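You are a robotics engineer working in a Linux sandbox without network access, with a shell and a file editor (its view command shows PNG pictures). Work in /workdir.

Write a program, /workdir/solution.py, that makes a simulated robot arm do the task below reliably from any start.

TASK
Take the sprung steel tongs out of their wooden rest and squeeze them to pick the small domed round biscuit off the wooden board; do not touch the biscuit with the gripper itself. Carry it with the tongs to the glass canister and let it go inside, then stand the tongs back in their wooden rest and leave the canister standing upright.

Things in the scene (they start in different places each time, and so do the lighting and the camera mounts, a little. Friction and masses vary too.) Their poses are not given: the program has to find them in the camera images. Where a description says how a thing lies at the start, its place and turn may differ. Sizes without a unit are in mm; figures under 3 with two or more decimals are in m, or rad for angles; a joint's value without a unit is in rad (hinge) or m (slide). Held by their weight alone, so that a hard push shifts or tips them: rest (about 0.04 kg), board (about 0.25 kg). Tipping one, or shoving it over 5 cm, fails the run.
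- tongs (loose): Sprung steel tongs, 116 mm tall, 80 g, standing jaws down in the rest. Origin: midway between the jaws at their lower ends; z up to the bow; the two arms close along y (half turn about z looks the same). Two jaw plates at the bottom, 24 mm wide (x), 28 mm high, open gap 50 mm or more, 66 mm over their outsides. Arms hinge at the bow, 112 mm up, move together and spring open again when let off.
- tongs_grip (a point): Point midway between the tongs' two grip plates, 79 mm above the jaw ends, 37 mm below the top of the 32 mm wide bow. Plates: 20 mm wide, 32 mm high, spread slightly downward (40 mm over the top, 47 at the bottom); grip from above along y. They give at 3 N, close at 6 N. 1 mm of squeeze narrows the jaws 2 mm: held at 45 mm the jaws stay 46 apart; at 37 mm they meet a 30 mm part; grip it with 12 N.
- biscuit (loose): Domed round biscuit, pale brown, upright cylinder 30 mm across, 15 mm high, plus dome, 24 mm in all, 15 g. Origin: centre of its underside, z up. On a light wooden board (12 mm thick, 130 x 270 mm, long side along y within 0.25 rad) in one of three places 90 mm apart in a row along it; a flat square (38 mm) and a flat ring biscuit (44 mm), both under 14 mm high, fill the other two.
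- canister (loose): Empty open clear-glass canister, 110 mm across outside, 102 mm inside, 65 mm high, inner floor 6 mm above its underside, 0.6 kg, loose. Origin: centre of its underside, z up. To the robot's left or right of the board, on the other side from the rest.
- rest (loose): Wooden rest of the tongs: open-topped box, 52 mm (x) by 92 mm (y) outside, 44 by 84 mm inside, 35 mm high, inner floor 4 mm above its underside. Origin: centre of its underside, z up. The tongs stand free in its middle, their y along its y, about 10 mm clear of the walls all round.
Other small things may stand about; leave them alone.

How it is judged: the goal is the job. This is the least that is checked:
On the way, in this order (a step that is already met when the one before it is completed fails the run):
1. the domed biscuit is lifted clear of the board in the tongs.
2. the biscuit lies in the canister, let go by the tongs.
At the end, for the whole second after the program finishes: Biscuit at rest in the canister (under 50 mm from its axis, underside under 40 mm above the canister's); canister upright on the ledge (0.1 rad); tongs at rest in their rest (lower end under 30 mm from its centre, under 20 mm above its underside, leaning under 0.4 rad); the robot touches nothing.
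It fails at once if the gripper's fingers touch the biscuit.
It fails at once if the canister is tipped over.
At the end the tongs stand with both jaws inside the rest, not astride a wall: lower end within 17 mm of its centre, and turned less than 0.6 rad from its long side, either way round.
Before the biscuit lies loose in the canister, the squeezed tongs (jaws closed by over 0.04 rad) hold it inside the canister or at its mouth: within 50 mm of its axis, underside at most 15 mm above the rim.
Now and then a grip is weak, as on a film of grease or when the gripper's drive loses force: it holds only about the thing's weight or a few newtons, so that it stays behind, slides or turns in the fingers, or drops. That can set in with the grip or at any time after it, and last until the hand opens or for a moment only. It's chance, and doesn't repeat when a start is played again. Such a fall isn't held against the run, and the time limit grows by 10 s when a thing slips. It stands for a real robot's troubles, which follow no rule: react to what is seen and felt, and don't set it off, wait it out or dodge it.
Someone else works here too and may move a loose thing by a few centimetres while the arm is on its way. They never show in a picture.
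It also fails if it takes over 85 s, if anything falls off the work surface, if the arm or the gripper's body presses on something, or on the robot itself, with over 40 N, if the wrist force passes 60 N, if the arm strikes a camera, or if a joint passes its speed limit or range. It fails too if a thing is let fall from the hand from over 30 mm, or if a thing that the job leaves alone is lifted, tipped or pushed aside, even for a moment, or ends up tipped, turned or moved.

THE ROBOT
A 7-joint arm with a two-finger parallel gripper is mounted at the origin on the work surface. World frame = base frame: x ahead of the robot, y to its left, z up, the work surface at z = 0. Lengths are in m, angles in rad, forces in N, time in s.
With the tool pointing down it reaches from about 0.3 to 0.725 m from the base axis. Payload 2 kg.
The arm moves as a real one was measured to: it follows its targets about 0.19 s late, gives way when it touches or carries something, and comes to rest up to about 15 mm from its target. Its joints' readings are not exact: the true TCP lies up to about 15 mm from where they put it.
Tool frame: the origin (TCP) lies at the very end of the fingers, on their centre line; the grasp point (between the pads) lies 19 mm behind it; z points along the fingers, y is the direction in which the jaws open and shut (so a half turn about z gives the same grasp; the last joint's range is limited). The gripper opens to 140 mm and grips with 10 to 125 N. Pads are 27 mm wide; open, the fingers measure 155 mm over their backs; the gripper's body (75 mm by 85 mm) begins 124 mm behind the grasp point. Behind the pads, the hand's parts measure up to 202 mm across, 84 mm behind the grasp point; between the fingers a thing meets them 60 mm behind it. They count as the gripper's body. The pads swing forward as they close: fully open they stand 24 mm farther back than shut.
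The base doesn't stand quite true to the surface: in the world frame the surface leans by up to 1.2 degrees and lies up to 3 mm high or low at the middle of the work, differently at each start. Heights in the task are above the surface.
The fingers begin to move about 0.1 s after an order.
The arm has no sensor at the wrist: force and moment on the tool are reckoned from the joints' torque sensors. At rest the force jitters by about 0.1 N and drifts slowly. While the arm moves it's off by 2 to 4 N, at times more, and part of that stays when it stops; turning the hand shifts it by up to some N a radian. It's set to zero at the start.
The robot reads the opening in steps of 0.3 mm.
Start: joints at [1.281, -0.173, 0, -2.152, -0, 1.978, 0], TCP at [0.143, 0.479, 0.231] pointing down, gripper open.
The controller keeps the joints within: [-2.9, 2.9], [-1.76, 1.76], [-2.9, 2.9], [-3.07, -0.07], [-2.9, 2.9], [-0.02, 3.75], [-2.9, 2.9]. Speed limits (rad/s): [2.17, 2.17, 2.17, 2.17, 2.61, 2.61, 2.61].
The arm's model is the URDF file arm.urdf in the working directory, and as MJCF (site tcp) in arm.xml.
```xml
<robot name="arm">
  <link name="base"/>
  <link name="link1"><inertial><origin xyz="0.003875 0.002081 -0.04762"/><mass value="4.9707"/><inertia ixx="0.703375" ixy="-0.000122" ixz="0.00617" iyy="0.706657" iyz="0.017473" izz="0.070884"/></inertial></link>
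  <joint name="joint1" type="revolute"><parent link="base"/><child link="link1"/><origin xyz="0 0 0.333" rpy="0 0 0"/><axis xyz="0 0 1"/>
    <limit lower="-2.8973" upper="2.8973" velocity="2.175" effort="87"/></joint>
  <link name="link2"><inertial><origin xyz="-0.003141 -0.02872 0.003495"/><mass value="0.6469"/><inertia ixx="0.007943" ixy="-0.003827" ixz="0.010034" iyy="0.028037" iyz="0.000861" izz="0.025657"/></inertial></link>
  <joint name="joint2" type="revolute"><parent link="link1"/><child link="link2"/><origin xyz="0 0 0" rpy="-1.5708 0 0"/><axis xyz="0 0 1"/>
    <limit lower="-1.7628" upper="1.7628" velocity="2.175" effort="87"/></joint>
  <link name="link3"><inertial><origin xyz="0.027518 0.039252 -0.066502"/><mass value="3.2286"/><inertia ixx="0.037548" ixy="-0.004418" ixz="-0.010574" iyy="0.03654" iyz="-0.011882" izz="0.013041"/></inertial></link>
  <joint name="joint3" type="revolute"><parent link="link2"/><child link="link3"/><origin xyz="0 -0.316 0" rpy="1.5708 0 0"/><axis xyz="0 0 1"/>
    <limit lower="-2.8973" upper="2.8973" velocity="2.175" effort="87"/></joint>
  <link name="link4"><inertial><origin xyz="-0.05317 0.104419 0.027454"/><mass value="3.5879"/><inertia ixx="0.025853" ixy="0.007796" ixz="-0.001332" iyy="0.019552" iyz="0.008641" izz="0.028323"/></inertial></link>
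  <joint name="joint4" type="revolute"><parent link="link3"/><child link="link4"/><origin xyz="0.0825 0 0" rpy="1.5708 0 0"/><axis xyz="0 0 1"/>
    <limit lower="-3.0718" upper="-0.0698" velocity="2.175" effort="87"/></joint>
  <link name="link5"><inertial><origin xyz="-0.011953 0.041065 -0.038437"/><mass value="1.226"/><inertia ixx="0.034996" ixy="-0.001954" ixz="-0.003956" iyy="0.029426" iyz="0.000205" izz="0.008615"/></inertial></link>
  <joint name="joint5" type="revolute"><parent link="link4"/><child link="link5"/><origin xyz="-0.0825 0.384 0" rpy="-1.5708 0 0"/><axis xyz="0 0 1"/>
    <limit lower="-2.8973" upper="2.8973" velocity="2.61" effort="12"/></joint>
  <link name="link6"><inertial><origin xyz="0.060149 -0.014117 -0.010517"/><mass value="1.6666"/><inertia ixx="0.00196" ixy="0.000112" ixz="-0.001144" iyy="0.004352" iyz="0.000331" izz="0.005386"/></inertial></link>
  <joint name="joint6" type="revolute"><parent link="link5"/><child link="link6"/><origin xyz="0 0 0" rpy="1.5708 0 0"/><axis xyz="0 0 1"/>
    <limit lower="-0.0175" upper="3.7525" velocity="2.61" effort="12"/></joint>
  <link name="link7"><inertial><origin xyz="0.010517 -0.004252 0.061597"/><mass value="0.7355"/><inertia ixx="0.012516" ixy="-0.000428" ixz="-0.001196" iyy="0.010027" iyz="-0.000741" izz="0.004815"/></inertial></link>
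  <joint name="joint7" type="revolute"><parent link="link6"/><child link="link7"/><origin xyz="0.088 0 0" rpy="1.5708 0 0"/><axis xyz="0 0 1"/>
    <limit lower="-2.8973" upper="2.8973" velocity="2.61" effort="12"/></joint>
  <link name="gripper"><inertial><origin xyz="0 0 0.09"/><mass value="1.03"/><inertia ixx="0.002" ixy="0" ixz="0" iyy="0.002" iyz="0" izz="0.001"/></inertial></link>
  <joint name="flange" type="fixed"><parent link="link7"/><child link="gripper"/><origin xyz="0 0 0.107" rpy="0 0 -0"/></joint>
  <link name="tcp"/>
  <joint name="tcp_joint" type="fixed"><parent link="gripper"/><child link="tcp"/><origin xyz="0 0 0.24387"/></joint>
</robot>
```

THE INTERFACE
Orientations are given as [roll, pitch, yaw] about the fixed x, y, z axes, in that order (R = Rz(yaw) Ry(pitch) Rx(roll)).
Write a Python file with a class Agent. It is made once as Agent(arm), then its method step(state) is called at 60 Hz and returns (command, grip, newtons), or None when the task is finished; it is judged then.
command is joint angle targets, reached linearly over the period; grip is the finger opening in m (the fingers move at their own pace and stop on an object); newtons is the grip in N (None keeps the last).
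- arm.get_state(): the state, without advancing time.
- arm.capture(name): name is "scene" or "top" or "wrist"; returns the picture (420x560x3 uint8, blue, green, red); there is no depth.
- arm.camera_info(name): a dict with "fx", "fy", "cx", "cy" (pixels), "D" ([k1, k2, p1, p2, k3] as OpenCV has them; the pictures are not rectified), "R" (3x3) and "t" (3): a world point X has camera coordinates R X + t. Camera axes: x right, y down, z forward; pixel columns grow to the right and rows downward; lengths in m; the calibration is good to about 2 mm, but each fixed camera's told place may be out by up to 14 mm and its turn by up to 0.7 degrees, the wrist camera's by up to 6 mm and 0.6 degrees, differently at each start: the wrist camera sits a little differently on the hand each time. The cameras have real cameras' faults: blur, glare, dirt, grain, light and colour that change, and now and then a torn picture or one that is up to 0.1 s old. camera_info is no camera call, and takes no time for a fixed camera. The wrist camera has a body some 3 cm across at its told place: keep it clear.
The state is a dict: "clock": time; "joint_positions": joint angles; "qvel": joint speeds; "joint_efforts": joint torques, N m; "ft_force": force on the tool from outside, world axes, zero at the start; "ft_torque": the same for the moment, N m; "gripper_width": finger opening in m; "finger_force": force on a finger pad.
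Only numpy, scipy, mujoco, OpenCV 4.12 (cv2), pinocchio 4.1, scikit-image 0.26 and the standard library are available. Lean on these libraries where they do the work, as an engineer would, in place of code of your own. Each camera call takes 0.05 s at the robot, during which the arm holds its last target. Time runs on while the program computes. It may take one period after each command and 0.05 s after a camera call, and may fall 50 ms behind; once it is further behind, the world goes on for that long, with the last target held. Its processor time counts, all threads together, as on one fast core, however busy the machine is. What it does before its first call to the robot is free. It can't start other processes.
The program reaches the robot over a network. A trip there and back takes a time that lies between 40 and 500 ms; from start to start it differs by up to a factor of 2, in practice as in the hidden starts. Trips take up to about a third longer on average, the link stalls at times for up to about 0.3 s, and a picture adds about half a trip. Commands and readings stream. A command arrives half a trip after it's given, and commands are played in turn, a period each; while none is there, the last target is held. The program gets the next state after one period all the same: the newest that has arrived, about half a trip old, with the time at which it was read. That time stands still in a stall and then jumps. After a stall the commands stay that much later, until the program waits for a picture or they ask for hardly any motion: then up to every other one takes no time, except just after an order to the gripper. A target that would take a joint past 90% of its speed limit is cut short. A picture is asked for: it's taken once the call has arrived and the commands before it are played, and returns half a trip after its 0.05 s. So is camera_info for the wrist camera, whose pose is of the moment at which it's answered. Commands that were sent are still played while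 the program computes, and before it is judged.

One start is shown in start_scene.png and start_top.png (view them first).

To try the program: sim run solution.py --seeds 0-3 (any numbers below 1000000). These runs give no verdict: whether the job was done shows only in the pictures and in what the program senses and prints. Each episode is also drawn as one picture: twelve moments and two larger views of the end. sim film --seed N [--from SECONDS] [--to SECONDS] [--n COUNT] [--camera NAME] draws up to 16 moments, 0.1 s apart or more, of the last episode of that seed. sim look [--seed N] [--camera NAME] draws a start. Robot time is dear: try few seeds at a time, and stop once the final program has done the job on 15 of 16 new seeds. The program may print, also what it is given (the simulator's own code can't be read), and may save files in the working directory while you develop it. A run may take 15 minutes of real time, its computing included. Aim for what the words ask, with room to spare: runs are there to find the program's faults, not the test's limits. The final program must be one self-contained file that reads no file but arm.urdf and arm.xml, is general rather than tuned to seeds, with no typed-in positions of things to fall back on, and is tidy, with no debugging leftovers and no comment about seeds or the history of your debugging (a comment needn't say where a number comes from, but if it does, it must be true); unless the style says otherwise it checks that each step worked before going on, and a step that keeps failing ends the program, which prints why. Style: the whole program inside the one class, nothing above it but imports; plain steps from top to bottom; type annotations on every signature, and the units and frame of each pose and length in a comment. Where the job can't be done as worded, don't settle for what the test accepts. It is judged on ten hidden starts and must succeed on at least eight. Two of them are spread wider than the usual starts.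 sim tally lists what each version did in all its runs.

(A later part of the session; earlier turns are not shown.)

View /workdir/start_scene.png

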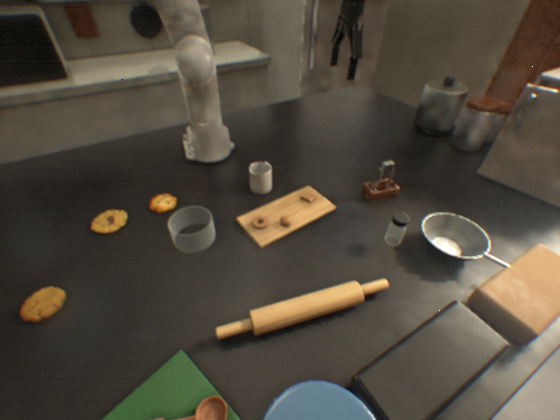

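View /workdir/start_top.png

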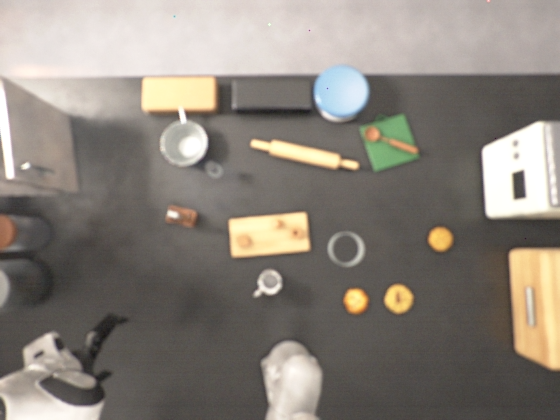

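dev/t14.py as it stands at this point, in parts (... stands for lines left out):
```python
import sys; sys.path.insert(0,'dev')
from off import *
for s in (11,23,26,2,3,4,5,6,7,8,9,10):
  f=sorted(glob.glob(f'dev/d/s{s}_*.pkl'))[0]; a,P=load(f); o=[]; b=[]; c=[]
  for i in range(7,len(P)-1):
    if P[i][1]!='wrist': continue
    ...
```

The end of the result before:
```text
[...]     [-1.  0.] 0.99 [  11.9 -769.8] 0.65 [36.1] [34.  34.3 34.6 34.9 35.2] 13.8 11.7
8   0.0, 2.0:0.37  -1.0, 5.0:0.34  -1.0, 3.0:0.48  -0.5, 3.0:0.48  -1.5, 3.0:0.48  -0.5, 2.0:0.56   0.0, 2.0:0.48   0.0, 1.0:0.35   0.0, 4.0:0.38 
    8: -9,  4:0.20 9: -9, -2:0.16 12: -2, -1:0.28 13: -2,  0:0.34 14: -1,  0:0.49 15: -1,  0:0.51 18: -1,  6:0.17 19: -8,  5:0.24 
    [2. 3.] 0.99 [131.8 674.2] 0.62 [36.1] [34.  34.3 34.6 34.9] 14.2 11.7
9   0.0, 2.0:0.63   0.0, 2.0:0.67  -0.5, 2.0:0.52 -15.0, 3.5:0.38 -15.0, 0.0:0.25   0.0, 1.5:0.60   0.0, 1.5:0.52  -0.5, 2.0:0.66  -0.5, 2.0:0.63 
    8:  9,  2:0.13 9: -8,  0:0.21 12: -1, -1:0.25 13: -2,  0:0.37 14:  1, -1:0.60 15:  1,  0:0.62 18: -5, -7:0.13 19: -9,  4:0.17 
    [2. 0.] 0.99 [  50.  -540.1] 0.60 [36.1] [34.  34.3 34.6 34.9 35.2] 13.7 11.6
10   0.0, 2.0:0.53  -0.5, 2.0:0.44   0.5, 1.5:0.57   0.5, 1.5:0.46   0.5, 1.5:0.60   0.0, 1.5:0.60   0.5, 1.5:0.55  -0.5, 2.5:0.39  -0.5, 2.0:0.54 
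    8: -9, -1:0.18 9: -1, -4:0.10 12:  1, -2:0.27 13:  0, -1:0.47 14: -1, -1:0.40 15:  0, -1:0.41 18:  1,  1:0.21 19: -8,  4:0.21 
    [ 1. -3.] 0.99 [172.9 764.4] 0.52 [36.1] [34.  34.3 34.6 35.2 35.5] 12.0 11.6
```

```bash
cd /workdir; cat > solution.py <<'E'
from collections import deque
from collections.abc import Generator
from itertools import chain, product
from typing import Any

import cv2
import mujoco
import numpy as np
from scipy import ndimage
from scipy.interpolate import CubicSpline
from scipy.optimize import least_squares
from scipy.spatial.distance import cdist, pdist
from scipy.spatial.transform import Rotation


class Agent:
    """Takes the tongs, moves the domed biscuit into the canister with them, and stands them back in their rest.

    Lengths are in m, angles in rad, forces in N. A pose is [x, y, z, yaw, pitch, roll], R = Rz Ry Rx. Poses and
    points are in the world frame, as the joint readings give it, unless a comment names another frame. A thing's
    frame has its origin at the centre of its underside, z up. The hand frame is the tool frame turned half about
    x: origin at the TCP, z back along the fingers, so a hand that points down has no pitch or roll.
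    """

    Steps = Generator[None, None, Any]  # yields once for each control period
    View = dict[str, np.ndarray]  # undistorted "image", its "projection" from world to pixels, joint "readings"
    Outline = tuple[np.ndarray, ...]  # points on a thing's edges (m), their tangents, their normals; thing's frame
    Field = tuple[np.ndarray, np.ndarray]  # two maps that give the direction of a picture's edges
    Cue = tuple[float, float, float]  # weights of blue, green and red

    BOARD = (0.065, 0.135, 0.012)  # m, half x, half y and height, board frame
    REST = (0.026, 0.046, 0.035)  # m, half x, half y and height, rest frame
    REST_FLOOR, CANISTER_FLOOR = 0.004, 0.006  # m, inner floors above the undersides
    TONGS_HEIGHT, TONGS_GRIP = 0.116, 0.079  # m, top of the bow and grip point above the jaw ends
    JAW_DROP = 0.058  # m, jaw ends below the TCP while the tongs are held
    TRAVEL = 0.17  # m, TCP above the work surface between places
    OPEN, LOOSE, SHUT = 0.11, 0.044, 0.02  # m, finger orders: clear of the tongs, jaws open, jaws squeezed
    EMPTY = 0.035  # m, squeezed fingers close past this if nothing is between the jaws
    PLATES = 0.0325  # m, squeezed fingers close past this if they are off the grip plates
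    FIXED = 1e-6  # spread of a pose coordinate that a fit must leave alone
    BLUE, RED, WARM, WOOD = (1, 0, 0), (0, 0, 1), (-1, 0, 1), (-1, 0, 2)  # cues
    TAN, BROWN, GREY = (0, -1, 1), (0.5, -1.5, 1), (1, 1, 1)  # cues

    class Setback(Exception):
        """A step went wrong in a way that another try may put right."""

    def __init__(self, arm: Any) -> None:
        cv2.setNumThreads(1)
        self.arm = arm
        self.model = mujoco.MjModel.from_xml_path("arm.xml")
        self.data = mujoco.MjData(self.model)
        self.offset = np.zeros(7)  # rad, true joint angles minus their readings
        self.trim = np.zeros(7)  # rad, added to the targets to take out the error left at a stop
        self.heading = np.zeros(7)  # -1 to 1, the way each joint was last sent
        self.push = np.zeros(7)  # rad, added to the targets against friction and sag
        self.opening, self.newtons = 0.14, 12.0  # m and N, order to the gripper
        self.watch: tuple[float, float] | None = None  # m, finger openings between which the grip is sound
        self.slide = 0.0  # m, how far the tongs have slid down the fingers, along the hand's z
        self.holding = self.loaded = self.delivered = self.biscuit_astray = False
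        self.misses = 0
        self.job = self.run()

    def step(self, state: dict[str, Any]) -> tuple[np.ndarray, float, float] | None:
        self.state = state
        try:
            if self.watch and not self.gripping(*self.watch):
                self.job.throw(self.Setback(f"the grip changed to {1000 * state['gripper_width']:.1f} mm"))
            else:
                next(self.job)
        except StopIteration:
            return None
        except RuntimeError as reason:
            print(f"Stopped: {reason}")
            return None
        return self.drive(self.joints - self.offset + self.trim), self.opening, self.newtons

    # ---------------------------------------------------------------- the job

    def run(self) -> Steps:
        self.start()
        self.survey()
        yield from self.inspect_board()
        yield from self.visit_rest()
        for attempt in range(7):
            try:
                if attempt:
                    yield from self.recover()
                if not self.holding:
                    yield from self.take_tongs()
                if self.biscuit_astray:
                    yield from self.seek_biscuit()
                if not (self.loaded or self.delivered):
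                    yield from self.pick_biscuit()
                if not self.delivered:
                    yield from self.deliver_biscuit()
                yield from self.return_tongs()
                print(f"Done after {self.state['clock']:.1f} s")
                return
            except self.Setback as reason:
                print(f"Setback at {self.state['clock']:.1f} s: {reason}")
                self.watch = None
        raise RuntimeError("too many setbacks")

    def start(self) -> None:
        """Notes where the arm stands and how the cameras are mounted."""
        self.joints = self.target = np.array(self.state["joint_positions"])  # rad
        hand = self.forward(self.joints)  # hand frame to world
        self.goal = np.r_[hand[:3, 3], Rotation.from_matrix(hand[:3, :3]).as_euler("ZYX")]  # pose asked of the hand
        self.cameras = {}
        for name in ("top", "scene", "wrist"):
            info = self.arm.camera_info(name)
            lens = np.array([[info["fx"], 0, info["cx"]], [0, info["fy"], info["cy"]], [0, 0, 1]])
            maps = cv2.initUndistortRectifyMap(lens, np.array(info["D"]), None, lens, (560, 420), cv2.CV_32FC1)
            self.cameras[name] = (maps, lens @ np.c_[info["R"], info["t"]])
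        self.hand_projection = self.cameras["wrist"][1] @ hand  # hand frame to the wrist camera's pixels

    def survey(self) -> None:
        """Finds the board, and likely places of the rest and the canister, to a few cm with the fixed cameras."""
        centre, half, cell = np.array([0.5, 0.0, 0.0]), (0.33, 0.6), 0.004  # m, a map of the space ahead of the arm
        xy = self.grid(centre, half, cell)
        free = (np.linalg.norm(xy, axis=2) > 0.28) & (np.linalg.norm(xy, axis=2) < 0.77)  # m, within reach
        slack = cv2.getStructuringElement(cv2.MORPH_ELLIPSE, (9, 9))  # cells by which the cameras may disagree
        board, rest, ring = self.rectangle(*self.BOARD), self.rectangle(*self.REST), self.circle(0.053)
        yaws = np.arange(-1.2, 1.21, 0.08)
        boards = rests = canisters = 0
        for view in (self.look("top"), self.look("scene")):
            images = [self.flatten(view, centre + [0, 0, z], half, cell) for z in (0.008, 0.033, 0.063)]  # m
            low, middle, high = map(self.edge_field, images)
            image = images[1]
            boards += np.array([cv2.dilate(self.match(low, board, cell, yaw), slack) for yaw in yaws])
            # The rest is a small rectangle that is redder than what lies round it.
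            box = np.max([self.match(middle, rest, cell, yaw) for yaw in np.arange(-1.5, 1.6, 0.2)], axis=0)
            red = self.tint(image, self.BROWN) / (image[..., 2] + 30)
            red = np.clip(red - np.median(red), 0, 0.2)
            patch = cv2.blur(red, (13, 13)) - cv2.blur(red, (31, 31))
            rests += cv2.dilate(box.clip(0) * np.sqrt(patch.clip(0)), slack)
            # The canister is two circles, one above the other, through which the work surface shows.
            rims = np.minimum(self.match(high, ring, cell), self.match(low, ring, cell) + 0.1)
            contrast = cv2.blur(np.abs(image - cv2.medianBlur(image.astype(np.uint8), 51)).max(axis=2), (17, 17))
            canisters += cv2.dilate(rims.clip(0) / (1 + (contrast / 50) ** 4), slack)
        boards = ndimage.uniform_filter(boards, (0, 5, 5)) * free
        turn, row, column = np.unravel_index(boards.argmax(), boards.shape)
        self.board = self.upright(xy[row, column], 0, yaws[turn])
        rests = cv2.blur(rests, (7, 7)) * free * ~self.on_board(xy, -0.02)
        self.rest_guesses = [spot for spot, _ in self.peaks(rests, xy, 3, 0.07)]  # m, xy
        canisters = cv2.blur(canisters, (7, 7)) * free * ~self.on_board(xy, -0.04)
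        self.canister_map = (canisters, xy)

    def inspect_board(self) -> Steps:
        """Looks at the board from two heights, calibrates the hand and its camera on it, and finds the biscuits."""
        views = []
        for x, y, z in ((0.02, 0.0, 0.21), (-0.005, -0.012, 0.10)):  # m, TCP in the board frame
            yield from self.hover(self.beside(self.board, x, -y, z))
            views.append(self.look_for_board())
        self.calibrate_camera(views[1])
        self.calibrate_wrist(views)
        views = [self.aim(view) for view in views]
        self.board, _ = self.find_board(views[1])
        self.find_biscuits(views)
        yield from self.rise()

    def look_for_board(self) -> View:
        for _ in range(3):
            view = self.look()
            pose, score = self.find_board(view)
            if score > 0.6:
                self.board = pose
                return view
        raise RuntimeError("the wrist camera doesn't see the board")

    def visit_rest(self) -> Steps:
        """Goes to the rest and measures it; the canister is then sought on the board's other side."""
        self.opening = self.OPEN
        for spot in self.rest_guesses:
            self.rest = self.upright(spot, self.board[2], 0)
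            yield from self.hover(self.beside(self.rest, z=self.TRAVEL))
            for _ in range(2):
                pose, score = self.find_rest(self.look(), 0.07, 1.5, 0.008)
                if score > 0.6:
                    self.rest = pose
                    self.tongs = self.beside(pose, z=self.REST_FLOOR)
                    scores, xy = self.canister_map
                    opposite = (xy[..., 1] - self.board[1]) * (pose[1] - self.board[1]) < 0
                    self.canister_guesses = [spot for spot, _ in self.peaks(scores * opposite, xy, 3, 0.07)]  # m, xy
                    self.canister = self.upright(self.canister_guesses[0], self.board[2], 0)
                    return
        raise RuntimeError("the rest isn't found")

    def take_tongs(self) -> Steps:
        """Grips the standing tongs by their plates and lifts them."""
        self.opening = self.OPEN
        for _ in range(3):
            yield from self.hover(self.beside(self.tongs, z=self.TONGS_HEIGHT + 0.015))
            before, view = self.tongs, self.look()
            if self.in_rest(self.tongs[:2]):
                self.update_rest(view, 0.004)
            self.tongs, score = self.find_standing_tongs(view, 0.05)
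            if score < 0.65:
                self.tongs = before
                raise self.Setback("the tongs aren't seen standing")
            if np.linalg.norm((self.tongs - before)[:3]) < 0.008:  # m
                break
        grasp = self.beside(self.tongs, z=self.JAW_DROP)  # hand pose
        if not (yield from self.lower(grasp)):
            raise self.Setback("the fingers met something beside the tongs")
        yield from self.settle()
        # Away from the rest the jaws may stand round the biscuit, so there they stay open until they are up.
        in_rest = self.in_rest(self.tongs[:2])
        yield from self.grip(self.SHUT if in_rest else self.LOOSE)
        if not (self.firm() if in_rest else self.gripping(self.PLATES, 0.05)):
            raise self.Setback("the grip on the tongs is poor")
        self.holding, self.slide = True, 0.0
        self.bow = self.find_bow(self.look(), 0.0, 0.006, 0.0)[0][0]  # m, the bow's x in the hand frame
        self.watch = (self.PLATES, 0.05)
        yield from self.rise()
        if not in_rest:
            yield from self.grip(self.SHUT)
        self.watch = (self.PLATES, 0.038)

    def pick_biscuit(self) -> Steps:
        """Lowers the open jaws round the biscuit, squeezes, and lifts it."""
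        self.biscuit[3] = self.free_yaw()
        yield from self.hover(self.beside(self.biscuit, 0.01, 0, self.TRAVEL - 0.012))
        view = self.look()
        if self.measure_slide(view):
            raise self.Setback("the tongs have slid in the fingers")
        pose, score = self.find_biscuit(view, 0.05)
        if score < 0.17:
            self.biscuit_astray = True
            raise self.Setback("the biscuit isn't where it was")
        self.biscuit = pose
        self.opening, self.watch = self.LOOSE, (self.PLATES, 0.05)
        for _ in range(3):
            self.biscuit[3] = self.free_yaw()
            yield from self.move(self.beside(self.biscuit, z=self.JAW_DROP + 0.036), 0.15)
            yield from self.settle()
            pose, score = self.find_biscuit(self.look(), 0.04)
            shift = np.linalg.norm((pose - self.biscuit)[:2])  # m
            if score > (0.12 if shift < 0.006 else 0.22):
                self.biscuit = pose
                if shift >= 0.006:
                    continue
            break
        if (yield from self.lower(self.beside(self.biscuit, z=self.JAW_DROP + 0.005))):
            yield from self.settle()
        self.held_height = self.hand()[2] - self.biscuit[2]  # m, TCP above the biscuit's underside
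        if self.held_height > self.JAW_DROP + 0.011:
            raise self.Setback("the jaws met something above the biscuit")
        yield from self.grip(self.SHUT)
        self.biscuit_astray = self.loaded = True
        if not (self.firm() and self.gripping(self.EMPTY, 0.042)):
            self.misses += 1
            raise self.Setback("the jaws don't hold the biscuit")
        self.watch = (self.EMPTY, self.state["gripper_width"] + 0.002)
        yield from self.rise()

    def deliver_biscuit(self) -> Steps:
        """Carries the biscuit into the canister, lets go of it just above the floor, and sees that it lies there."""
        yield from self.visit_canister()
        for _ in range(3):
            yield from self.move(self.beside(self.canister, z=0.077 + self.held_height + self.slide), 0.15)
            yield from self.halt()
            before = self.canister
            pose, score = self.find_canister(self.look(), 0.05)
            if score > 0.4:
                self.canister = pose
            if np.linalg.norm((self.canister - before)[:2]) < 0.006:  # m
                break
        release = self.beside(self.canister, z=self.CANISTER_FLOOR + 0.005 + self.held_height + self.slide)  # hand pose
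        if not (yield from self.lower(release, 0.1)):
            early = self.hand()[2] - release[2]  # m
            if early > 0.03:
                raise self.Setback("the tongs met something above the canister's floor")
            self.slide += early + 0.005
        # The plates narrow towards the bow, so tongs that have slid need a smaller opening to stay held.
        yield from self.grip(self.LOOSE - 0.17 * self.slide)
        self.loaded = False
        self.biscuit = self.beside(self.canister, z=self.CANISTER_FLOOR)
        self.watch = (self.PLATES, 0.05)
        yield from self.rise()
        yield from self.halt()
        self.opening, self.watch = self.SHUT, (0.028, 0.05)
        pose, score = self.find_biscuit(self.look(), 0.04)
        if score < 0.25:
            raise self.Setback("the biscuit isn't seen in the canister")
        self.biscuit_astray, self.delivered = False, True

    def visit_canister(self) -> Steps:
        for spot in [self.canister[:2], *self.canister_guesses]:
            self.canister = self.upright(spot, self.canister[2], 0)
            yield from self.hover(self.beside(self.canister, z=self.TRAVEL + self.slide))
            view = self.look()
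            self.measure_slide(view)
            pose, score = self.find_canister(view, 0.08)
            if score > 0.42:
                self.canister = pose
                return
        raise RuntimeError("the canister isn't found")

    def return_tongs(self) -> Steps:
        """Stands the tongs in the rest, lets go, and sees that they stand there."""
        self.watch = (0.028, 0.05)
        yield from self.hover(self.beside(self.rest, z=self.TRAVEL + self.slide))
        view = self.look()
        self.measure_slide(view)
        self.update_rest(view, 0.0)
        for _ in range(3):
            yield from self.move(self.beside(self.rest, z=self.REST[2] + 0.015 + self.JAW_DROP + self.slide), 0.15)
            yield from self.settle(0.004)
            if self.update_rest(self.look(), 0.0) < 0.004:  # m
                break
        stand = self.beside(self.rest, z=self.REST_FLOOR + self.JAW_DROP)  # hand pose
        if not (yield from self.lower(stand)) and self.hand()[2] - stand[2] - self.slide > 0.025:
            raise self.Setback("the jaws met the rest's wall")
        yield from self.grip(self.OPEN)
        self.holding, self.slide = False, 0.0
        self.tongs = self.beside(self.rest, z=self.REST_FLOOR)
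        yield from self.rise()
        yield from self.halt()
        for _ in range(3):
            pose, score = self.find_standing_tongs(self.look(), 0.03)
            if score > 0.6 and np.linalg.norm((pose - self.rest)[:2]) < 0.014:  # m
                return
        raise self.Setback("the tongs aren't seen standing in the rest")

    # ---------------------------------------------------------------- recovery

    def recover(self) -> Steps:
        """Backs off and finds out what is still held; tongs that sit badly go back to the rest for a new grip."""
        spot = self.hand()[:2]  # m, xy at which the trouble came
        if not self.holding:
            yield from self.grip(self.OPEN)
        yield from self.rise()
        if self.holding:
            yield from self.grip(self.SHUT)
            self.holding = self.gripping(0.028, 0.05)
            self.tongs = self.upright(spot, self.floor(spot), self.goal[3])
        if self.loaded and not (self.holding and self.gripping(self.EMPTY, 0.042)):
            self.loaded = False
            self.biscuit = self.upright(spot, self.floor(spot), 0)
        if self.loaded:
            self.watch = (self.EMPTY, 0.042)
        elif not self.holding:
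            self.slide = 0.0
            yield from self.seek_tongs()
        elif self.measure_slide(self.look()) or not self.firm():
            yield from self.rise()
            yield from self.return_tongs()
        else:
            self.watch = (self.PLATES, 0.038)

    def seek_tongs(self) -> Steps:
        """Finds the tongs near where they were lost, and stands them up if they have fallen over."""
        self.opening = 0.14
        for x in (0.04, -0.03, 0.11):  # m, TCP ahead of that place
            yield from self.hover(self.upright(self.tongs[:2] + [x, 0], self.board[2] + 0.2, 0))
            view = self.look()
            pose, score = self.find_standing_tongs(view, 0.04)
            if score < 0.78:
                lying, score = self.find_lying_tongs(view, self.tongs, 0.15, np.pi)
                if score > 0.5:
                    yield from self.stand_up(lying)
                    return
                pose, score = self.find_standing_tongs(view, 0.12)
            if score > 0.72:
                self.tongs = pose
                return
        raise RuntimeError("the tongs are lost: they are seen neither standing nor lying flat")

    def stand_up(self, lying: np.ndarray) -> Steps:
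        """Grips lying tongs with the hand leaning one way, and sets them down with it leaning the other way."""
        self.opening = 0.085
        grasp, stand = self.plan_stand_up(lying)  # hand poses
        yield from self.move(np.r_[grasp[:2], self.goal[2], grasp[3:]])
        back = np.r_[0.05 * self.turn(grasp)[:, 2], 0, 0, 0]  # m, along the fingers, away from the tongs
        yield from self.move(grasp + back, 0.2)
        yield from self.settle()
        seen, score = self.find_lying_tongs(self.look(), lying, 0.015, 0.06)
        if score > 0.4:
            grasp[:2] += (seen - lying)[:2]
        if (yield from self.lower(grasp)):
            yield from self.settle()
        yield from self.grip(self.SHUT, 20.0)
        self.tongs = self.upright(lying[:2], lying[2], 0)
        if not self.gripping(0.028, 0.05):
            raise self.Setback("the fingers missed the lying tongs")
        yield from self.move(np.r_[grasp[:2], stand[2] + 0.09, grasp[3:]], 0.2)
        yield from self.move(stand + [0, 0, 0.09, 0, 0, 0])
        yield from self.move(stand + [0, 0, 0.02, 0, 0, 0], 0.15)
        yield from self.halt()
        yield from self.lower(stand, 0.04)
        yield from self.grip(self.OPEN)
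        self.tongs = self.upright(stand[:2], self.floor(stand[:2]), stand[3])
        yield from self.rise()

    def plan_stand_up(self, lying: np.ndarray) -> tuple[np.ndarray, np.ndarray]:
        """Hand poses for gripping lying tongs and for standing them on the nearest clear spot, both in reach."""
        spots = self.grid(lying, (0.12, 0.12), 0.01).reshape(-1, 2)  # m, xy
        room = cdist(spots, np.vstack([self.obstacles(), self.biscuit[:2]])).min(axis=1)  # m
        spot = spots[np.argmax(room.clip(None, 0.06) - 0.1 * np.linalg.norm(spots - lying[:2], axis=1))]
        bearing = np.arctan2(lying[1], lying[0])
        for lean, swing, side in product((0.78, 0.52), (0, 0.6, -0.6, 1.2, -1.2, 1.8, -1.8), (1, -1)):
            yaw = bearing + (lying[3] + (side < 0) * np.pi - bearing + np.pi) % (2 * np.pi) - np.pi
            corner = 0.0135 * np.sin(lean)  # m, the pads' lower corner below the TCP
            grasp = np.r_[lying[:2], lying[2] + corner + 0.002, yaw, side * lean, 0]
            stand = np.r_[spot, self.floor(spot) + self.TONGS_GRIP - 0.002, yaw + swing, side * (lean - np.pi / 2), 0]
            up = np.array([0, 0, 0.09, 0, 0, 0])  # m
            route = [self.goal, np.r_[grasp[:2], self.goal[2], grasp[3:]], grasp, stand + up, stand]
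            path = self.joints[None]
            for first, last in zip(route, route[1:]):
                if (path := self.plan(first, last, path[-1])) is None:
                    break
            else:
                return grasp, stand
        raise RuntimeError("the lying tongs are out of reach")

    def seek_biscuit(self) -> Steps:
        """Finds the biscuit near where it was last held or seen."""
        if self.loaded:
            return
        for x in (0.04, -0.05, 0.13):  # m, TCP ahead of that place
            yield from self.hover(self.upright(self.biscuit[:2] + [x, 0], self.board[2] + 0.2, 0))
            pose, score = self.find_biscuit(self.look(), 0.17)
            if score > 0.22:
                self.biscuit, self.biscuit_astray = pose, False
                self.delivered = bool(np.linalg.norm((pose - self.canister)[:2]) < 0.045)  # m
                return
        raise RuntimeError("the biscuit is lost")

    # ---------------------------------------------------------------- what is where

    def calibrate_camera(self, view: View) -> None:
        """Corrects the wrist camera's place on the hand from the open fingertips, seen dark against the board."""
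        x, z = 0.0135, 0.0275  # m, hand frame: half a pad's width, and the open fingers' tips
        edges = []
        for inner, outer in ((0.07, 0.0775), (-0.07, -0.0775)):  # m, hand frame: y of a finger's two faces
            edges += [((-x, inner, z), (-x, outer, z), (0, 0, -1)), ((-x, inner, z), (x, inner, z), (0, 0, -1)),
                      ((-x, outer, z), (-x, outer, z + 0.02), (-1, 0, 0)),
                      ((x, inner, z), (x, inner, z + 0.02), (1, 0, 0))]
        spread = [0.004, 0.004, 0.003, 0.01, self.FIXED, self.FIXED]
        in_hand = view | {"projection": self.hand_projection}
        shift = self.refine(in_hand, self.segments(edges, 0.002), np.zeros(6), (0, 0, -1), spread, (12, 6, 3))
        self.hand_projection[:, 3] += self.hand_projection[:, :3] @ shift[:3].clip(-0.007, 0.007)

    def calibrate_wrist(self, views: list[View]) -> None:
        """Finds the offsets of joints 5 and 6 that make the board lie level, and at one place, in both views."""
        sightings = []  # joint readings, and the board's origin (m) and normal in the hand frame
        for view in views:
            board, _ = self.find_board(self.aim(view))
            in_world = np.c_[np.r_[board[:3], 1], np.r_[self.turn(board)[:, 2], 0]]
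            sightings.append((view["readings"], np.linalg.solve(self.forward(view["readings"]), in_world)))

        def disagreement(wrist: np.ndarray) -> np.ndarray:
            high, low = (self.forward(readings + np.r_[0, 0, 0, 0, wrist, 0]) @ seen for readings, seen in sightings)
            return np.r_[(high - low)[:2, 0] / 0.0007, (high + low)[:2, 1] / 2 / 0.015]

        self.offset[4:6] = least_squares(disagreement, np.zeros(2), bounds=(-0.05, 0.05)).x

    def find_board(self, view: View) -> tuple[np.ndarray, float]:
        outline = self.rectangle(*self.BOARD[:2], 0.010)  # m; the rounded edge shows a little below the top
        pose, score = self.search(view, [outline], self.board, 0.06, 0.2, 0.003)
        return self.refine(view, outline, pose, self.WOOD, [0.05, 0.05, 0.05, 0.3, 0.1, 0.1], (8, 4, 3)), score

    def find_rest(self, view: View, span: float, swing: float, depth: float) -> tuple[np.ndarray, float]:
        """Fits the rest's rim within span (m) and swing (rad) of its last pose, and depth (m) of its last height."""
        x, y, z = self.REST
        outer, (points, along, outward) = self.rectangle(x, y, z), self.rectangle(x - 0.004, y - 0.004, z)
        rim = tuple(map(np.vstack, zip(outer, (points, along, -outward))))
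        rough, score = self.search(view, [outer], self.rest, span, swing, 0.002, self.WARM)
        fits = [self.search(view, [rim], self.beside(rough, z=dz), 0.008, 0.06, 0.001, self.WOOD)
                for dz in {-depth, 0.0, depth}]
        pose, _ = fits[np.argmax([quality for _, quality in fits])]
        spread = [0.01, 0.01, depth + self.FIXED, 0.1, self.FIXED, self.FIXED]
        return self.refine(view, rim, pose, self.WOOD, spread, (3, 2, 2)), score

    def update_rest(self, view: View, depth: float) -> float:
        """Measures the rest again; returns how far (m) it is from where it was."""
        before = self.rest
        pose, score = self.find_rest(view, 0.06, 0.5, depth)
        if score > 0.58:
            self.rest = pose
        return float(np.linalg.norm((self.rest - before)[:2]))

    def find_canister(self, view: View, span: float) -> tuple[np.ndarray, float]:
        rim, floor = self.circle(0.055, 0.065), self.circle(0.051, self.CANISTER_FLOOR)  # m, canister frame
        pose, score = self.search(view, [rim, floor], self.canister, span, 0, 0.0015)
        return self.refine(view, rim, pose, self.GREY, [0.005, 0.005, 0.004] + [self.FIXED] * 3, (5, 3, 2)), score

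    def find_standing_tongs(self, view: View, span: float) -> tuple[np.ndarray, float]:
        """Finds upright tongs within span (m) of their last place by the bow, which is bluer than wood or counter."""
        bow = self.rectangle(0.0075, 0.0155, self.TONGS_HEIGHT)  # m, tongs frame
        pose, _ = self.search(view, [bow], self.tongs, span, 0.4 if span < 0.06 else 1.55, 0.0015, self.BLUE)
        pose[2] = self.floor(pose[:2])
        pose, score = self.search(view, [bow], pose, 0.008, 0.12, 0.001, self.BLUE)
        pose[3] = (pose[3] + np.pi / 2) % np.pi - np.pi / 2
        middle = self.beside(self.rest, z=self.REST_FLOOR)  # the rest's rim gives a finer pose than the small bow
        if np.linalg.norm((pose - middle)[:2]) < 0.005 and abs(np.sin(pose[3] - middle[3])) < 0.15:
            pose = middle
        return pose, score

    def find_lying_tongs(self, view: View, near: np.ndarray, span: float, swing: float) -> tuple[np.ndarray, float]:
        """Finds tongs on their side. The pose's origin is on the floor under the grip point, its x towards the bow."""
        bars = [((-79, 30.3), (-51, 27.5)), ((-50, 29), (-16, 19)), ((-16, 21.5), (16, 18)), ((16, 17), (33, 12)),
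                ((35, 12), (35, 0))]  # mm, xy in that frame: centre lines of one arm's 4 mm bars, seen 20 mm up
        edges = []
        for bar, mirror, side in product(np.array(bars) / 1000, (1, -1), (1, -1)):
            first, last = np.c_[bar * [1, mirror], [0.02, 0.02]]
            outward = side * np.cross([0, 0, 1], last - first) / np.linalg.norm(last - first)
            edges.append((first + 0.002 * outward, last + 0.002 * outward, outward))
        outline = self.segments(edges, 0.003)
        pose, _ = self.search(view, [outline], near, span, swing, 0.0025, self.BLUE)
        pose[2] = self.floor(pose[:2])
        return self.search(view, [outline], pose, 0.008, 0.06, 0.001, self.BLUE)

    def find_bow(self, view: View, x: float, span: float, slide: float) -> tuple[np.ndarray, float]:
        """Finds the held tongs' bow within span (m) of x (m); the pose is in the hand frame."""
        sides = self.segments([((s * 0.007, -0.011, 0), (s * 0.007, 0.011, 0), (s, 0, 0)) for s in (1, -1)], 0.001)
        near = self.upright(np.array([x, 0]), self.TONGS_HEIGHT - self.JAW_DROP - slide, 0)
        return self.search(view | {"projection": self.hand_projection}, [sides], near, span, 0, 0.0005, self.BLUE)

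    def measure_slide(self, view: View) -> bool:
        """Updates how far the tongs have slid down the fingers; true if they have."""
        slides = np.arange(0, 0.05, 0.003)  # m
        scores = np.array([self.find_bow(view, self.bow, 0.0007, slide)[1] for slide in slides])
        if scores.max() > max(0.4, scores[:3].max() + 0.25):
            self.slide = float(slides[scores.argmax()])
        return self.slide > 0

    def find_biscuits(self, views: list[View]) -> None:
        """Tells the dome from the ring and the square by the trio of places that suits the three shapes best."""
        centre, half, cell = self.board[:3] + [0, 0, 0.024], (0.15, 0.15), 0.001  # m, a map at the biscuits' height
        xy = self.grid(centre, half, cell)
        mask = self.on_board(xy, 0.005)
        ring, hole, square = self.circle(0.022), self.circle(0.008), self.rectangle(0.019, 0.019, 0)
        scores = np.zeros((3, *mask.shape))
        for view in views:
            image = self.flatten(view, centre, half, cell)
            edges = self.edge_field(image, mask)
            tan, red = self.slope_field(image, self.TAN, mask), self.slope_field(image, self.RED, mask)
            holes = self.match(edges, hole, cell)
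            squares = [self.match(edges, square, cell, yaw) + self.match(tan, square, cell, yaw, signed=True)
                       for yaw in np.arange(0, 1.5, 0.17)]
            scores[0] += 2 * self.dome_score(image, mask)
            scores[1] += (self.match(edges, ring, cell) + self.match(tan, ring, cell, signed=True)
                          + holes - self.match(red, hole, cell, signed=True)) / 4
            scores[2] += (np.max(squares, axis=0) - np.abs(holes)) / 2
        choices = [self.peaks(score * self.on_board(xy, 0.010), xy, 4, 0.03) for score in scores]
        trios = [trio for trio in product(*choices) if pdist([spot for spot, _ in trio]).min() > 0.035]
        (dome, score), *others = trios[np.argmax([sum(score for _, score in trio) for trio in trios])]
        if score < 0.5:
            raise RuntimeError("the domed biscuit isn't seen on the board")
        self.biscuit = self.upright(dome, self.board_top(dome), self.board[3])
        self.others = np.array([spot for spot, _ in others])  # m, xy of the ring and the square

    def find_biscuit(self, view: View, span: float) -> tuple[np.ndarray, float]:
        """Finds the domed biscuit within span (m) of its last place; off the board too, if it may have left it."""
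        centre, half, cell = self.biscuit[:3] + [0, 0, 0.012], (span + 0.025,) * 2, 0.001  # m
        xy, image = self.grid(centre, half, cell), self.flatten(view, centre, half, cell)
        distance = np.linalg.norm(xy - centre[:2], axis=2)  # m
        score = np.zeros(distance.shape)
        if (wood := self.on_board(xy, 0.005)).any():
            score += self.dome_score(image, wood) * self.on_board(xy, 0.0) + 0.05 * (distance < 0.005)
        if (self.biscuit_astray or not self.on_board(centre[:2], 0.0)) and (bare := ~self.on_board(xy, -0.004)).any():
            disc = self.match(self.slope_field(image, self.WARM, bare), self.circle(0.015), cell, signed=True)
            disc = 0.4 * disc * (np.linalg.norm(xy - self.rest[:2], axis=2) > 0.045)
            score = np.where(bare, disc, score)
        apart = np.linalg.norm(xy[:, :, None] - self.others, axis=3).min(axis=2) > 0.03  # m
        spot, score = self.peaks(score * (distance < span) * apart, xy, 1, 0)[0]
        return self.upright(spot, self.floor(spot), self.biscuit[3]), score

    def dome_score(self, image: np.ndarray, mask: np.ndarray) -> np.ndarray:
        """Rates each cell of a 1 mm map: a whole brown disc of 30 mm, with a gloss inside and shade close round it."""
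        score = self.match(self.edge_field(image, mask), self.circle(0.015), 0.001)
        for cue, radius, sign in ((self.TAN, 0.015, 1), (self.BROWN, 0.015, 1), (self.TAN, 0.007, -1),
                                  (self.RED, 0.018, -1), (self.WARM, 0.022, -1)):  # radius in m
            score += sign * self.match(self.slope_field(image, cue, mask), self.circle(radius), 0.001, signed=True)
        return score / 6

    def free_yaw(self) -> float:
        """The yaw that keeps the open jaws clear of other things; a quarter turn on after each missed squeeze."""
        liked = self.board[3] - np.copysign(np.pi / 2, self.board[3]) * (self.misses % 2)
        yaws = liked + np.linspace(-1.4, 1.4, 15)
        yaws = yaws[np.abs(yaws) < 1.9]
        jaws = np.array([[x, y, 0] for x in (-0.012, 0, 0.012) for y in (-0.033, 0.033)])  # m, tongs frame
        obstacles = self.obstacles(not self.on_board(self.biscuit[:2], 0.0))
        room = np.array([cdist(self.place(jaws, np.r_[self.biscuit[:3], yaw, 0, 0])[:, :2], obstacles).min()
                         for yaw in yaws])  # m
        return float(yaws[np.argmax(room.clip(None, 0.012) - 0.001 * np.abs(yaws - liked))])

    def obstacles(self, board_too: bool = True) -> np.ndarray:
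        """Points (m, xy) on the outlines of the things that the tongs must keep clear of."""
        things = [(self.circle(0.025), self.upright(spot, 0, 0)) for spot in self.others]
        things += [(self.circle(0.055), self.canister), (self.rectangle(*self.REST), self.rest)]
        things += [(self.rectangle(*self.BOARD), self.board)] * board_too
        return np.vstack([self.place(outline[0], pose)[:, :2] for outline, pose in things])

    def floor(self, xy: np.ndarray) -> float:
        """The height (m) of whatever a thing at xy (m) stands on."""
        if self.in_rest(xy):
            return self.rest[2] + self.REST_FLOOR
        if np.linalg.norm(xy - self.canister[:2]) < 0.05:
            return self.canister[2] + self.CANISTER_FLOOR
        if self.on_board(xy, 0.0):
            return self.board_top(xy)
        known = np.array([self.board, self.rest, self.canister])
        return float(np.average(known[:, 2], weights=np.linalg.norm(known[:, :2] - xy, axis=1) ** -2))

    def board_top(self, xy: np.ndarray) -> float:
        return self.board[2] + self.BOARD[2] - (xy - self.board[:2]) @ self.turn(self.board)[:2, 2]

    def on_board(self, xy: np.ndarray, inset: float) -> np.ndarray:
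        local = (xy - self.board[:2]) @ self.turn(self.board)[:2, :2]  # m, board frame
        return (np.abs(local) < np.array(self.BOARD[:2]) - inset).all(axis=-1)

    def in_rest(self, xy: np.ndarray) -> bool:
        return bool(np.linalg.norm(xy - self.rest[:2]) < self.REST[0])

    # ---------------------------------------------------------------- pictures

    def look(self, name: str = "wrist") -> View:
        """Takes a picture. For the wrist camera the arm must be standing still."""
        maps, projection = self.cameras[name]
        image = self.arm.capture(name).astype(np.float32)
        image = cv2.remap(image, *maps, cv2.INTER_LINEAR, borderMode=cv2.BORDER_REPLICATE)
        if name == "wrist":
            return self.aim({"image": image, "readings": np.array(self.arm.get_state()["joint_positions"])})
        return {"image": image, "projection": projection}

    def aim(self, view: View) -> View:
        """Gives a wrist view its projection by the present calibration."""
        hand = self.forward(view["readings"] + self.offset)  # hand frame to world
        return view | {"projection": self.hand_projection @ np.linalg.inv(hand)}

    def search(self, view: View, outlines: list[Outline], near: np.ndarray, span: float, swing: float, cell: float,
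               cue: Cue | None = None) -> tuple[np.ndarray, float]:
        """Tries level outlines at every cell (m) within span (m) and yaw within swing (rad) of a pose.

        Returns the best pose and its score, up to 1. With a cue, the thing must have more of it than what is round it.
        """
        half = (span + np.linalg.norm(outlines[0][0][:, :2], axis=1).max(),) * 2  # m
        yaws = near[3] + np.linspace(-swing, swing, 2 * round(swing / 0.06) + 1)
        scores = []
        for outline in outlines:
            image = self.flatten(view, near[:3] + [0, 0, outline[0][0, 2]], half, cell)
            fields = [(self.edge_field(image), False)] + ([(self.slope_field(image, cue), True)] if cue else [])
            scores += [[self.match(field, outline, cell, yaw, signed) for yaw in yaws] for field, signed in fields]
        xy = self.grid(near, half, cell)
        scores = np.where(np.linalg.norm(xy - near[:2], axis=2) < span, np.mean(scores, axis=0), -1)
        turn, row, column = np.unravel_index(scores.argmax(), scores.shape)
        return self.upright(xy[row, column], near[2], yaws[turn]), float(scores.max())

    def refine(self, view: View, outline: Outline, guess: np.ndarray, cue: Cue, spread: list[float],
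               widths: tuple[int, ...]) -> np.ndarray:
        """Fits a pose to the edges, within widths (pixels) of the outline, across which the cue falls outwards.

        spread (m and rad) says how far each of the guess's coordinates may be out.
        """
        points, along, outward = outline
        image = cv2.GaussianBlur(view["image"], (0, 0), 0.7)
        change = np.zeros(6)  # in units of spread

        def misfit(trial: np.ndarray) -> np.ndarray:
            miss = ((self.project(view, self.place(points, guess + trial * spread)) - found) * normal).sum(axis=1)
            return np.r_[np.arctan(weight * miss * 3 / width) * width / 3, trial]

        for width in widths:
            pose = guess + change * spread
            pixels, ahead, outside = (self.project(view, self.place(points + 0.001 * way, pose))
                                      for way in (0, along, outward))
            tangent = (ahead - pixels) / np.linalg.norm(ahead - pixels, axis=1, keepdims=True)
            normal = tangent[:, ::-1] * [1, -1]
            normal *= np.sign(((outside - pixels) * normal).sum(axis=1, keepdims=True))
            steps = np.arange(-width - 1, width + 1.01, 0.25)  # pixels across the outline
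            lines = pixels[:, None] + steps[:, None] * normal[:, None]
            profiles = sum(cv2.remap(image, (lines + shift * tangent[:, None]).astype(np.float32), None,
                                     cv2.INTER_LINEAR, borderMode=cv2.BORDER_REPLICATE) for shift in (-1.5, 0, 1.5))
            sharp = np.linalg.norm(ndimage.gaussian_filter1d(profiles, 2, axis=1, order=1, mode="nearest"), axis=2)
            fall = -ndimage.gaussian_filter1d(profiles @ cue, width + 1, axis=1, order=1, mode="nearest")
            strength = np.sqrt(sharp * fall.clip(0)) * (sharp >= ndimage.maximum_filter1d(sharp, 5, axis=1))
            strength[:, :3] = strength[:, -3:] = 0
            found = pixels + steps[strength.argmax(axis=1), None] * normal
            weight = (strength.max(axis=1) / (np.percentile(strength.max(axis=1), 60) + 1e-9)).clip(0, 1)
            change = least_squares(misfit, change, x_scale="jac", max_nfev=12).x
        return guess + change * spread

    def flatten(self, view: View, centre: np.ndarray, half: tuple[float, float], cell: float) -> np.ndarray:
        """The picture as a map of the level plane through centre: rows along x, columns along y; all sizes in m."""
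        rows, columns = (round(length / cell) for length in half)
        plane = [[0, cell, centre[0] - rows * cell], [cell, 0, centre[1] - columns * cell], [0, 0, centre[2]], [0, 0, 1]]
        return cv2.warpPerspective(view["image"], view["projection"] @ plane, (2 * columns + 1, 2 * rows + 1),
                                   flags=cv2.INTER_LINEAR | cv2.WARP_INVERSE_MAP, borderMode=cv2.BORDER_REPLICATE)

    def grid(self, centre: np.ndarray, half: tuple[float, float], cell: float) -> np.ndarray:
        """The xy (m) of each cell of such a map."""
        rows, columns = (round(length / cell) for length in half)
        return np.moveaxis(np.mgrid[-rows:rows + 1, -columns:columns + 1], 0, -1) * cell + centre[:2]

    def tint(self, image: np.ndarray, cue: Cue) -> np.ndarray:
        return image @ np.array(cue, np.float32)

    def edge_field(self, image: np.ndarray, mask: np.ndarray | bool = True) -> Field:
        """Cosine and sine of twice the angle of a map's edge normals, faded where the edges are no more than grain."""
        image = cv2.GaussianBlur(image, (0, 0), 1.0)
        gx, gy = cv2.Sobel(image, -1, 0, 1), cv2.Sobel(image, -1, 1, 0)
        xx, yy, xy = (self.tint(square, self.GREY) for square in (gx * gx, gy * gy, gx * gy))
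        scale = mask / (xx + yy + 3 * np.median((xx + yy)[mask]) + 1e-3)
        return (xx - yy) * scale, 2 * xy * scale

    def slope_field(self, image: np.ndarray, cue: Cue, mask: np.ndarray | bool = True) -> Field:
        """The direction in which a cue falls across a map, faded likewise."""
        channel = cv2.GaussianBlur(self.tint(image, cue), (0, 0), 1.2)
        gx, gy = cv2.Sobel(channel, -1, 0, 1), cv2.Sobel(channel, -1, 1, 0)
        size = np.hypot(gx, gy)
        scale = mask / np.hypot(size, 4 * np.median(size[mask]) + 1e-3)
        return -gx * scale, -gy * scale

    def match(self, field: Field, outline: Outline, cell: float, yaw: float = 0.0, signed: bool = False) -> np.ndarray:
        """How well, -1 to 1, an outline agrees with an edge field (or, signed, a slope field) at each cell (m)."""
        turn = Rotation.from_euler("z", yaw).as_matrix()[:2]
        cells = np.round(outline[0] @ turn.T / cell).astype(int)
        nx, ny = turn @ outline[2].T
        size, score = np.abs(cells).max(), 0
        for channel, weights in zip(field, (nx, ny) if signed else (nx * nx - ny * ny, 2 * nx * ny)):
            kernel = np.zeros((2 * size + 1, 2 * size + 1), np.float32)
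            np.add.at(kernel, tuple((cells + size).T), weights / len(cells))
            score += cv2.filter2D(channel, -1, kernel, borderType=cv2.BORDER_CONSTANT)
        return score

    def peaks(self, score: np.ndarray, xy: np.ndarray, count: int, apart: float) -> list[tuple[np.ndarray, float]]:
        """The best places (m, xy) on a map, at least apart (m) from each other, with their scores."""
        found = []
        for _ in range(count):
            spot = xy[np.unravel_index(score.argmax(), score.shape)]
            found.append((spot, float(score.max())))
            score = np.where(np.linalg.norm(xy - spot, axis=2) < apart, 0, score)
        return found

    # ---------------------------------------------------------------- geometry

    def segments(self, edges: list[tuple], spacing: float) -> Outline:
        """An outline of straight edges, each given by its two ends (m) and its outward normal."""
        rows = []
        for first, last, outward in np.array(edges, float):
            length = np.linalg.norm(last - first)
            points = np.linspace(first, last, max(3, round(length / spacing)) + 2)[1:-1]
            rows += [(point, (last - first) / length, outward) for point in points]
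        return tuple(np.array(rows).transpose(1, 0, 2))

    def rectangle(self, x: float, y: float, z: float) -> Outline:
        """A level rectangle with half sides x and y at height z (m, thing's frame)."""
        sides = [((s * x, -y, z), (s * x, y, z), (s, 0, 0)) for s in (1, -1)]
        ends = [((-x, s * y, z), (x, s * y, z), (0, s, 0)) for s in (1, -1)]
        return self.segments(sides + ends, (x + y) / 22)

    def circle(self, radius: float, z: float = 0.0) -> Outline:
        """A level circle at height z (m, thing's frame)."""
        angles = np.linspace(0, 2 * np.pi, 90, endpoint=False)
        outward = np.c_[np.cos(angles), np.sin(angles), 0 * angles]
        return radius * outward + [0, 0, z], np.cross([0, 0, 1], outward), outward

    def upright(self, xy: np.ndarray, z: float, yaw: float) -> np.ndarray:
        return np.r_[xy, z, yaw, 0, 0]

    def beside(self, pose: np.ndarray, x: float = 0.0, y: float = 0.0, z: float = 0.0) -> np.ndarray:
        """The upright pose with the same yaw at (x, y, z) (m) in the frame of a pose."""
        return np.r_[self.place(np.array([x, y, z]), np.r_[pose[:4], 0, 0]), pose[3], 0, 0]

    def turn(self, pose: np.ndarray) -> np.ndarray:
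        return Rotation.from_euler("ZYX", pose[3:]).as_matrix()

    def place(self, points: np.ndarray, pose: np.ndarray) -> np.ndarray:
        """Points (m) from the frame of a pose into the frame in which the pose is given."""
        return points @ self.turn(pose).T + pose[:3]

    def project(self, view: View, points: np.ndarray) -> np.ndarray:
        pixels = points @ view["projection"][:, :3].T + view["projection"][:, 3]
        return pixels[..., :2] / pixels[..., 2:]

    # ---------------------------------------------------------------- the arm

    def forward(self, joints: np.ndarray) -> np.ndarray:
        """The 4x4 transform (m) from the hand frame to the world."""
        self.data.qpos[:] = joints
        mujoco.mj_kinematics(self.model, self.data)
        tcp = self.data.site("tcp")
        return np.vstack([np.c_[tcp.xmat.reshape(3, 3) * [1, -1, -1], tcp.xpos], [0, 0, 0, 1]])

    def hand(self) -> np.ndarray:
        """Where the TCP is now (m)."""
        return self.forward(self.state["joint_positions"] + self.offset)[:3, 3]

    def jacobian(self, joints: np.ndarray, z: float = 0.0) -> np.ndarray:
        """The 6x7 Jacobian, in world axes, of the point at z (m) in the hand frame."""
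        point = self.forward(joints)[:3] @ [0, 0, z, 1]
        mujoco.mj_comPos(self.model, self.data)
        jacobian = np.zeros((6, 7))
        mujoco.mj_jac(self.model, self.data, jacobian[:3], jacobian[3:], point, self.model.body("gripper").id)
        return jacobian

    def inverse(self, pose: np.ndarray, near: np.ndarray) -> np.ndarray | None:
        """Joint angles for a hand pose, close to near, with the elbow bent and upright; None if there are none."""
        wanted = self.turn(pose)
        softly = 0.003 * np.vstack([np.eye(7), 3 * np.eye(7)[2]])
        low, high = self.model.jnt_range.T + [[0.12], [-0.12]]
        high[3] = -0.6

        def misfit(joints: np.ndarray) -> np.ndarray:
            hand = self.forward(joints)
            twist = Rotation.from_matrix(hand[:3, :3] @ wanted.T).as_rotvec()
            return np.r_[hand[:3, 3] - pose[:3], twist, 0.003 * (joints - near), 0.009 * joints[2]]

        def slopes(joints: np.ndarray) -> np.ndarray:
            return np.vstack([self.jacobian(joints), softly])

        fit = least_squares(misfit, near.clip(low, high), slopes, bounds=(low, high), xtol=1e-5, max_nfev=20)
        return fit.x if np.abs(fit.fun[:6]).max() < 0.001 and np.abs(fit.x - near).max() < 0.7 else None

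    def plan(self, first: np.ndarray, last: np.ndarray, joints: np.ndarray) -> np.ndarray | None:
        """Joint angles at even steps along the straight line between two hand poses; None if it leaves the reach."""
        count = 2 + round(np.linalg.norm((last - first) / [0.07, 0.07, 0.07, 0.3, 0.2, 0.2]))
        path = [joints]
        for pose in np.linspace(first, last, count + 1)[1:]:
            if (joints := self.inverse(pose, joints)) is None:
                return None
            path.append(joints)
        return np.array(path)

    def drive(self, target: np.ndarray) -> np.ndarray:
        """Adds to joint targets (rad) what the arm's soft controller needs to overcome friction and sag."""
        self.heading = np.clip(self.heading + (target - self.target) / 0.002, -1, 1)
        self.target = target
        flange = self.jacobian(target, 0.244)
        stiffness = np.diag([40, 30, 50, 25, 35, 25, 10]) + flange.T @ np.diag([750] * 3 + [15] * 3) @ flange  # N m/rad
        torque = self.heading * [0.5, 0.85, 0.6, 0.85, 0.38, 0.45, 0.36] + 3.5 * flange[2]  # N m
        self.push += 0.3 * (np.linalg.solve(stiffness, torque) - self.push)
        return target + self.push

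    def move(self, pose: np.ndarray, speed: float = 0.35) -> Steps:
        """Sends the hand to a pose along a straight line, at up to speed (m/s)."""
        first = self.goal
        path = self.plan(first, pose, self.joints)
        if path is None:
            raise RuntimeError(f"the hand can't reach {pose.round(2)}")
        if np.linalg.norm((pose - first)[:2]) > 0.06:  # m; the trim only holds where it was found
            self.trim = np.zeros(7)
        travel = np.abs(np.diff(path, axis=0)).max() * (len(path) - 1)  # rad
        seconds = max(0.3, 1.5 * np.linalg.norm((pose - first)[:3]) / speed, 1.5 * travel / 1.4)
        spline = CubicSpline(np.linspace(0, 1, len(path)), path)
        for time in np.linspace(0, 1, round(seconds * 60) + 1)[1:]:
            share = time * time * (3 - 2 * time)
            self.goal, self.joints = first + share * (pose - first), spline(share)
            yield

    def halt(self) -> Steps:
        """Waits until the commands are played and the arm stands still."""
        self.arm.camera_info("wrist")  # answered only after the commands before it
        recent = deque(maxlen=8)
        for _ in range(90):
            yield
            if not recent or self.state["clock"] > recent[-1]["clock"]:
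                recent.append(self.state)
            if len(recent) == 8 and np.abs(recent[0]["joint_positions"] - recent[-1]["joint_positions"]).max() < 0.001:
                return

    def settle(self, tolerance: float = 0.0025) -> Steps:
        """Halts, and trims the targets to bring the TCP within tolerance (m) of its goal."""
        yield from self.halt()
        for _ in range(2):
            if np.linalg.norm(self.hand() - self.goal[:3]) < tolerance:
                return
            self.trim = np.clip(self.trim + self.joints - self.offset - self.state["joint_positions"], -0.04, 0.04)
            yield
            yield from self.halt()

    def hover(self, pose: np.ndarray) -> Steps:
        """Halts at a hand pose to look from, drawn in towards the base if the arm's length calls for it."""
        reach = 0.088 + np.sqrt(0.705 ** 2 - (pose[2] + 0.018) ** 2)  # m from the base axis, at that height
        yield from self.move(np.r_[pose[:2] * min(1.0, reach / np.linalg.norm(pose[:2])), pose[2:]])
        yield from self.halt()

    def rise(self) -> Steps:
        """Lifts the hand straight up to the height of travel."""
        height = self.board[2] + self.TRAVEL + self.slide  # m
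        if self.goal[2] < height - 0.005:
            yield from self.move(np.r_[self.goal[:2], height, self.goal[3:]], 0.15)

    def lower(self, pose: np.ndarray, speed: float = 0.07) -> Steps:
        """Sends the hand down to a pose at up to speed (m/s). Returns False, easing off, if it meets something."""
        limit = self.state["ft_force"][2] + 7  # N
        for _ in chain(self.move(pose, speed), self.halt()):
            yield
            if self.state["ft_force"][2] > limit:
                yield from self.move(np.r_[self.goal[:2], self.hand()[2], self.goal[3:]])
                yield from self.halt()
                return False
        return True

    def grip(self, opening: float, newtons: float = 12.0) -> Steps:
        """Sends the fingers gently to an opening (m) and waits for them. The grip isn't watched meanwhile."""
        self.watch, self.newtons = None, newtons
        first = self.state["gripper_width"]  # m
        for self.opening in np.linspace(first, opening, 2 + round(abs(opening - first) / 0.1 * 60)):
            yield
        self.arm.camera_info("wrist")  # answered only after the commands before it
        until = self.arm.get_state()["clock"] + 0.35  # s
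        while self.state["clock"] < until:
            yield

    def gripping(self, narrowest: float, widest: float) -> bool:
        """Whether the fingers press on something at an opening between two bounds (m)."""
        return narrowest < self.state["gripper_width"] < widest and self.state["finger_force"] > 0.3

    def firm(self) -> bool:
        """Whether the fingers squeeze the tongs' plates with their full force."""
        return self.gripping(self.PLATES, 0.042) and self.state["finger_force"] > 8
E
python - <<'E'
exec(open('dev/ed.py').read())
rep("((0.02, 0.0, 0.21), (-0.005, -0.012, 0.10))","((0.02, 0.0, 0.21), (-0.005, 0.012, 0.10))")
rep("self.beside(self.board, x, -y, z)","self.beside(self.board, x, y, z)")
save()
E
python - <<'E'
s=open('dev/wrap.txt').read()
s=s.replace("- s.goal) * 1e3","- s.goal[:3]) * 1e3").replace("if _n.startswith(('find_', 'see_')) or _n in ('search', 'refine')","if _n.startswith(('find_', 'measure_')) and _n != 'find_bow' or _n in ('plan_stand_up',)")
s=s.replace("    def grip(s,","""    def lower(s, *a, **k):
        f0 = s.state['ft_force'][2]; n = len(s.log); r = yield from super().lower(*a, **k)
        s.note('lower', r, 'dFz', round(max(l[0]['ft_force'][2] for l in s.log[n:]) - f0, 1), (s.hand() - a[0][:3]) * 1e3); return r
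    def grip(s,""")
open('dev/wrap.txt','w').write(s)
E
cat > dev/t15.py <<'E'
# offline: slide false alarms on old pictures, IK timing, stand-up feasibility
import sys; sys.path.insert(0,'dev')
from off import *
for s in (11,23,26,2,3,4,5,6,7,8,9,10):
  a,P=load(sorted(glob.glob(f'dev/d/s{s}_*.pkl'))[0]); o=[]
  for i in range(7,len(P)-1):
    if P[i][1]!='wrist': continue
    v=at(a,i); a.hand_projection=a.cameras['wrist'][1]@np.eye(4); c=a.arm.D['infos']['wrist']; K=np.array([[c['fx'],0,c['cx']],[0,c['fy'],c['cy']],[0,0,1]]); a.hand_projection=K@a.mount[:3]@np.diag([1,-1,-1,1.])
    if i==7: a.bow=a.find_bow(v,0,.006,0)[0][0]; o.append(round(a.bow*1e3,1)); continue
    t=time.time(); sc=np.array([a.find_bow(v,a.bow,.0007,d)[1] for d in np.arange(0,.05,.003)]); o.append(f'{sc[:3].max():.2f}/{sc[3:].max():.2f}'[1:].replace('0.','.'))
  print(s,*o,round(time.time()-t,2))
a,P=load('dev/d/L8.pkl'); j0,g0=a.joints,a.goal; at(a,9); a.others=a.neighbours; a.canister=np.array([.45,-.31,0,0,0,0])
for xy in ((.35,.2),(.45,.25),(.55,-.15),(.65,.25),(.5,0),(.6,.4)):
  g=np.r_[xy,.2,0,0,0]; t=time.time(); p=a.plan(g0,g,j0); print(xy,len(p),round(time.time()-t,3),p[-1].round(2).tolist()); a.goal,a.joints=g,p[-1]; o=[]
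  for yaw in np.arange(-3,3,.75):
    t=time.time()
    try: gr,st=a.plan_stand_up(np.r_[xy,0,yaw,0,0]); o.append(f'[{gr[3]:.1f} {gr[4]:.2f} {st[3]-gr[3]:.1f} {time.time()-t:.1f}s]')
    except RuntimeError: o.append(f'FAIL {time.time()-t:.1f}')
  print('   ',*o)
E
python dev/t15.py
```

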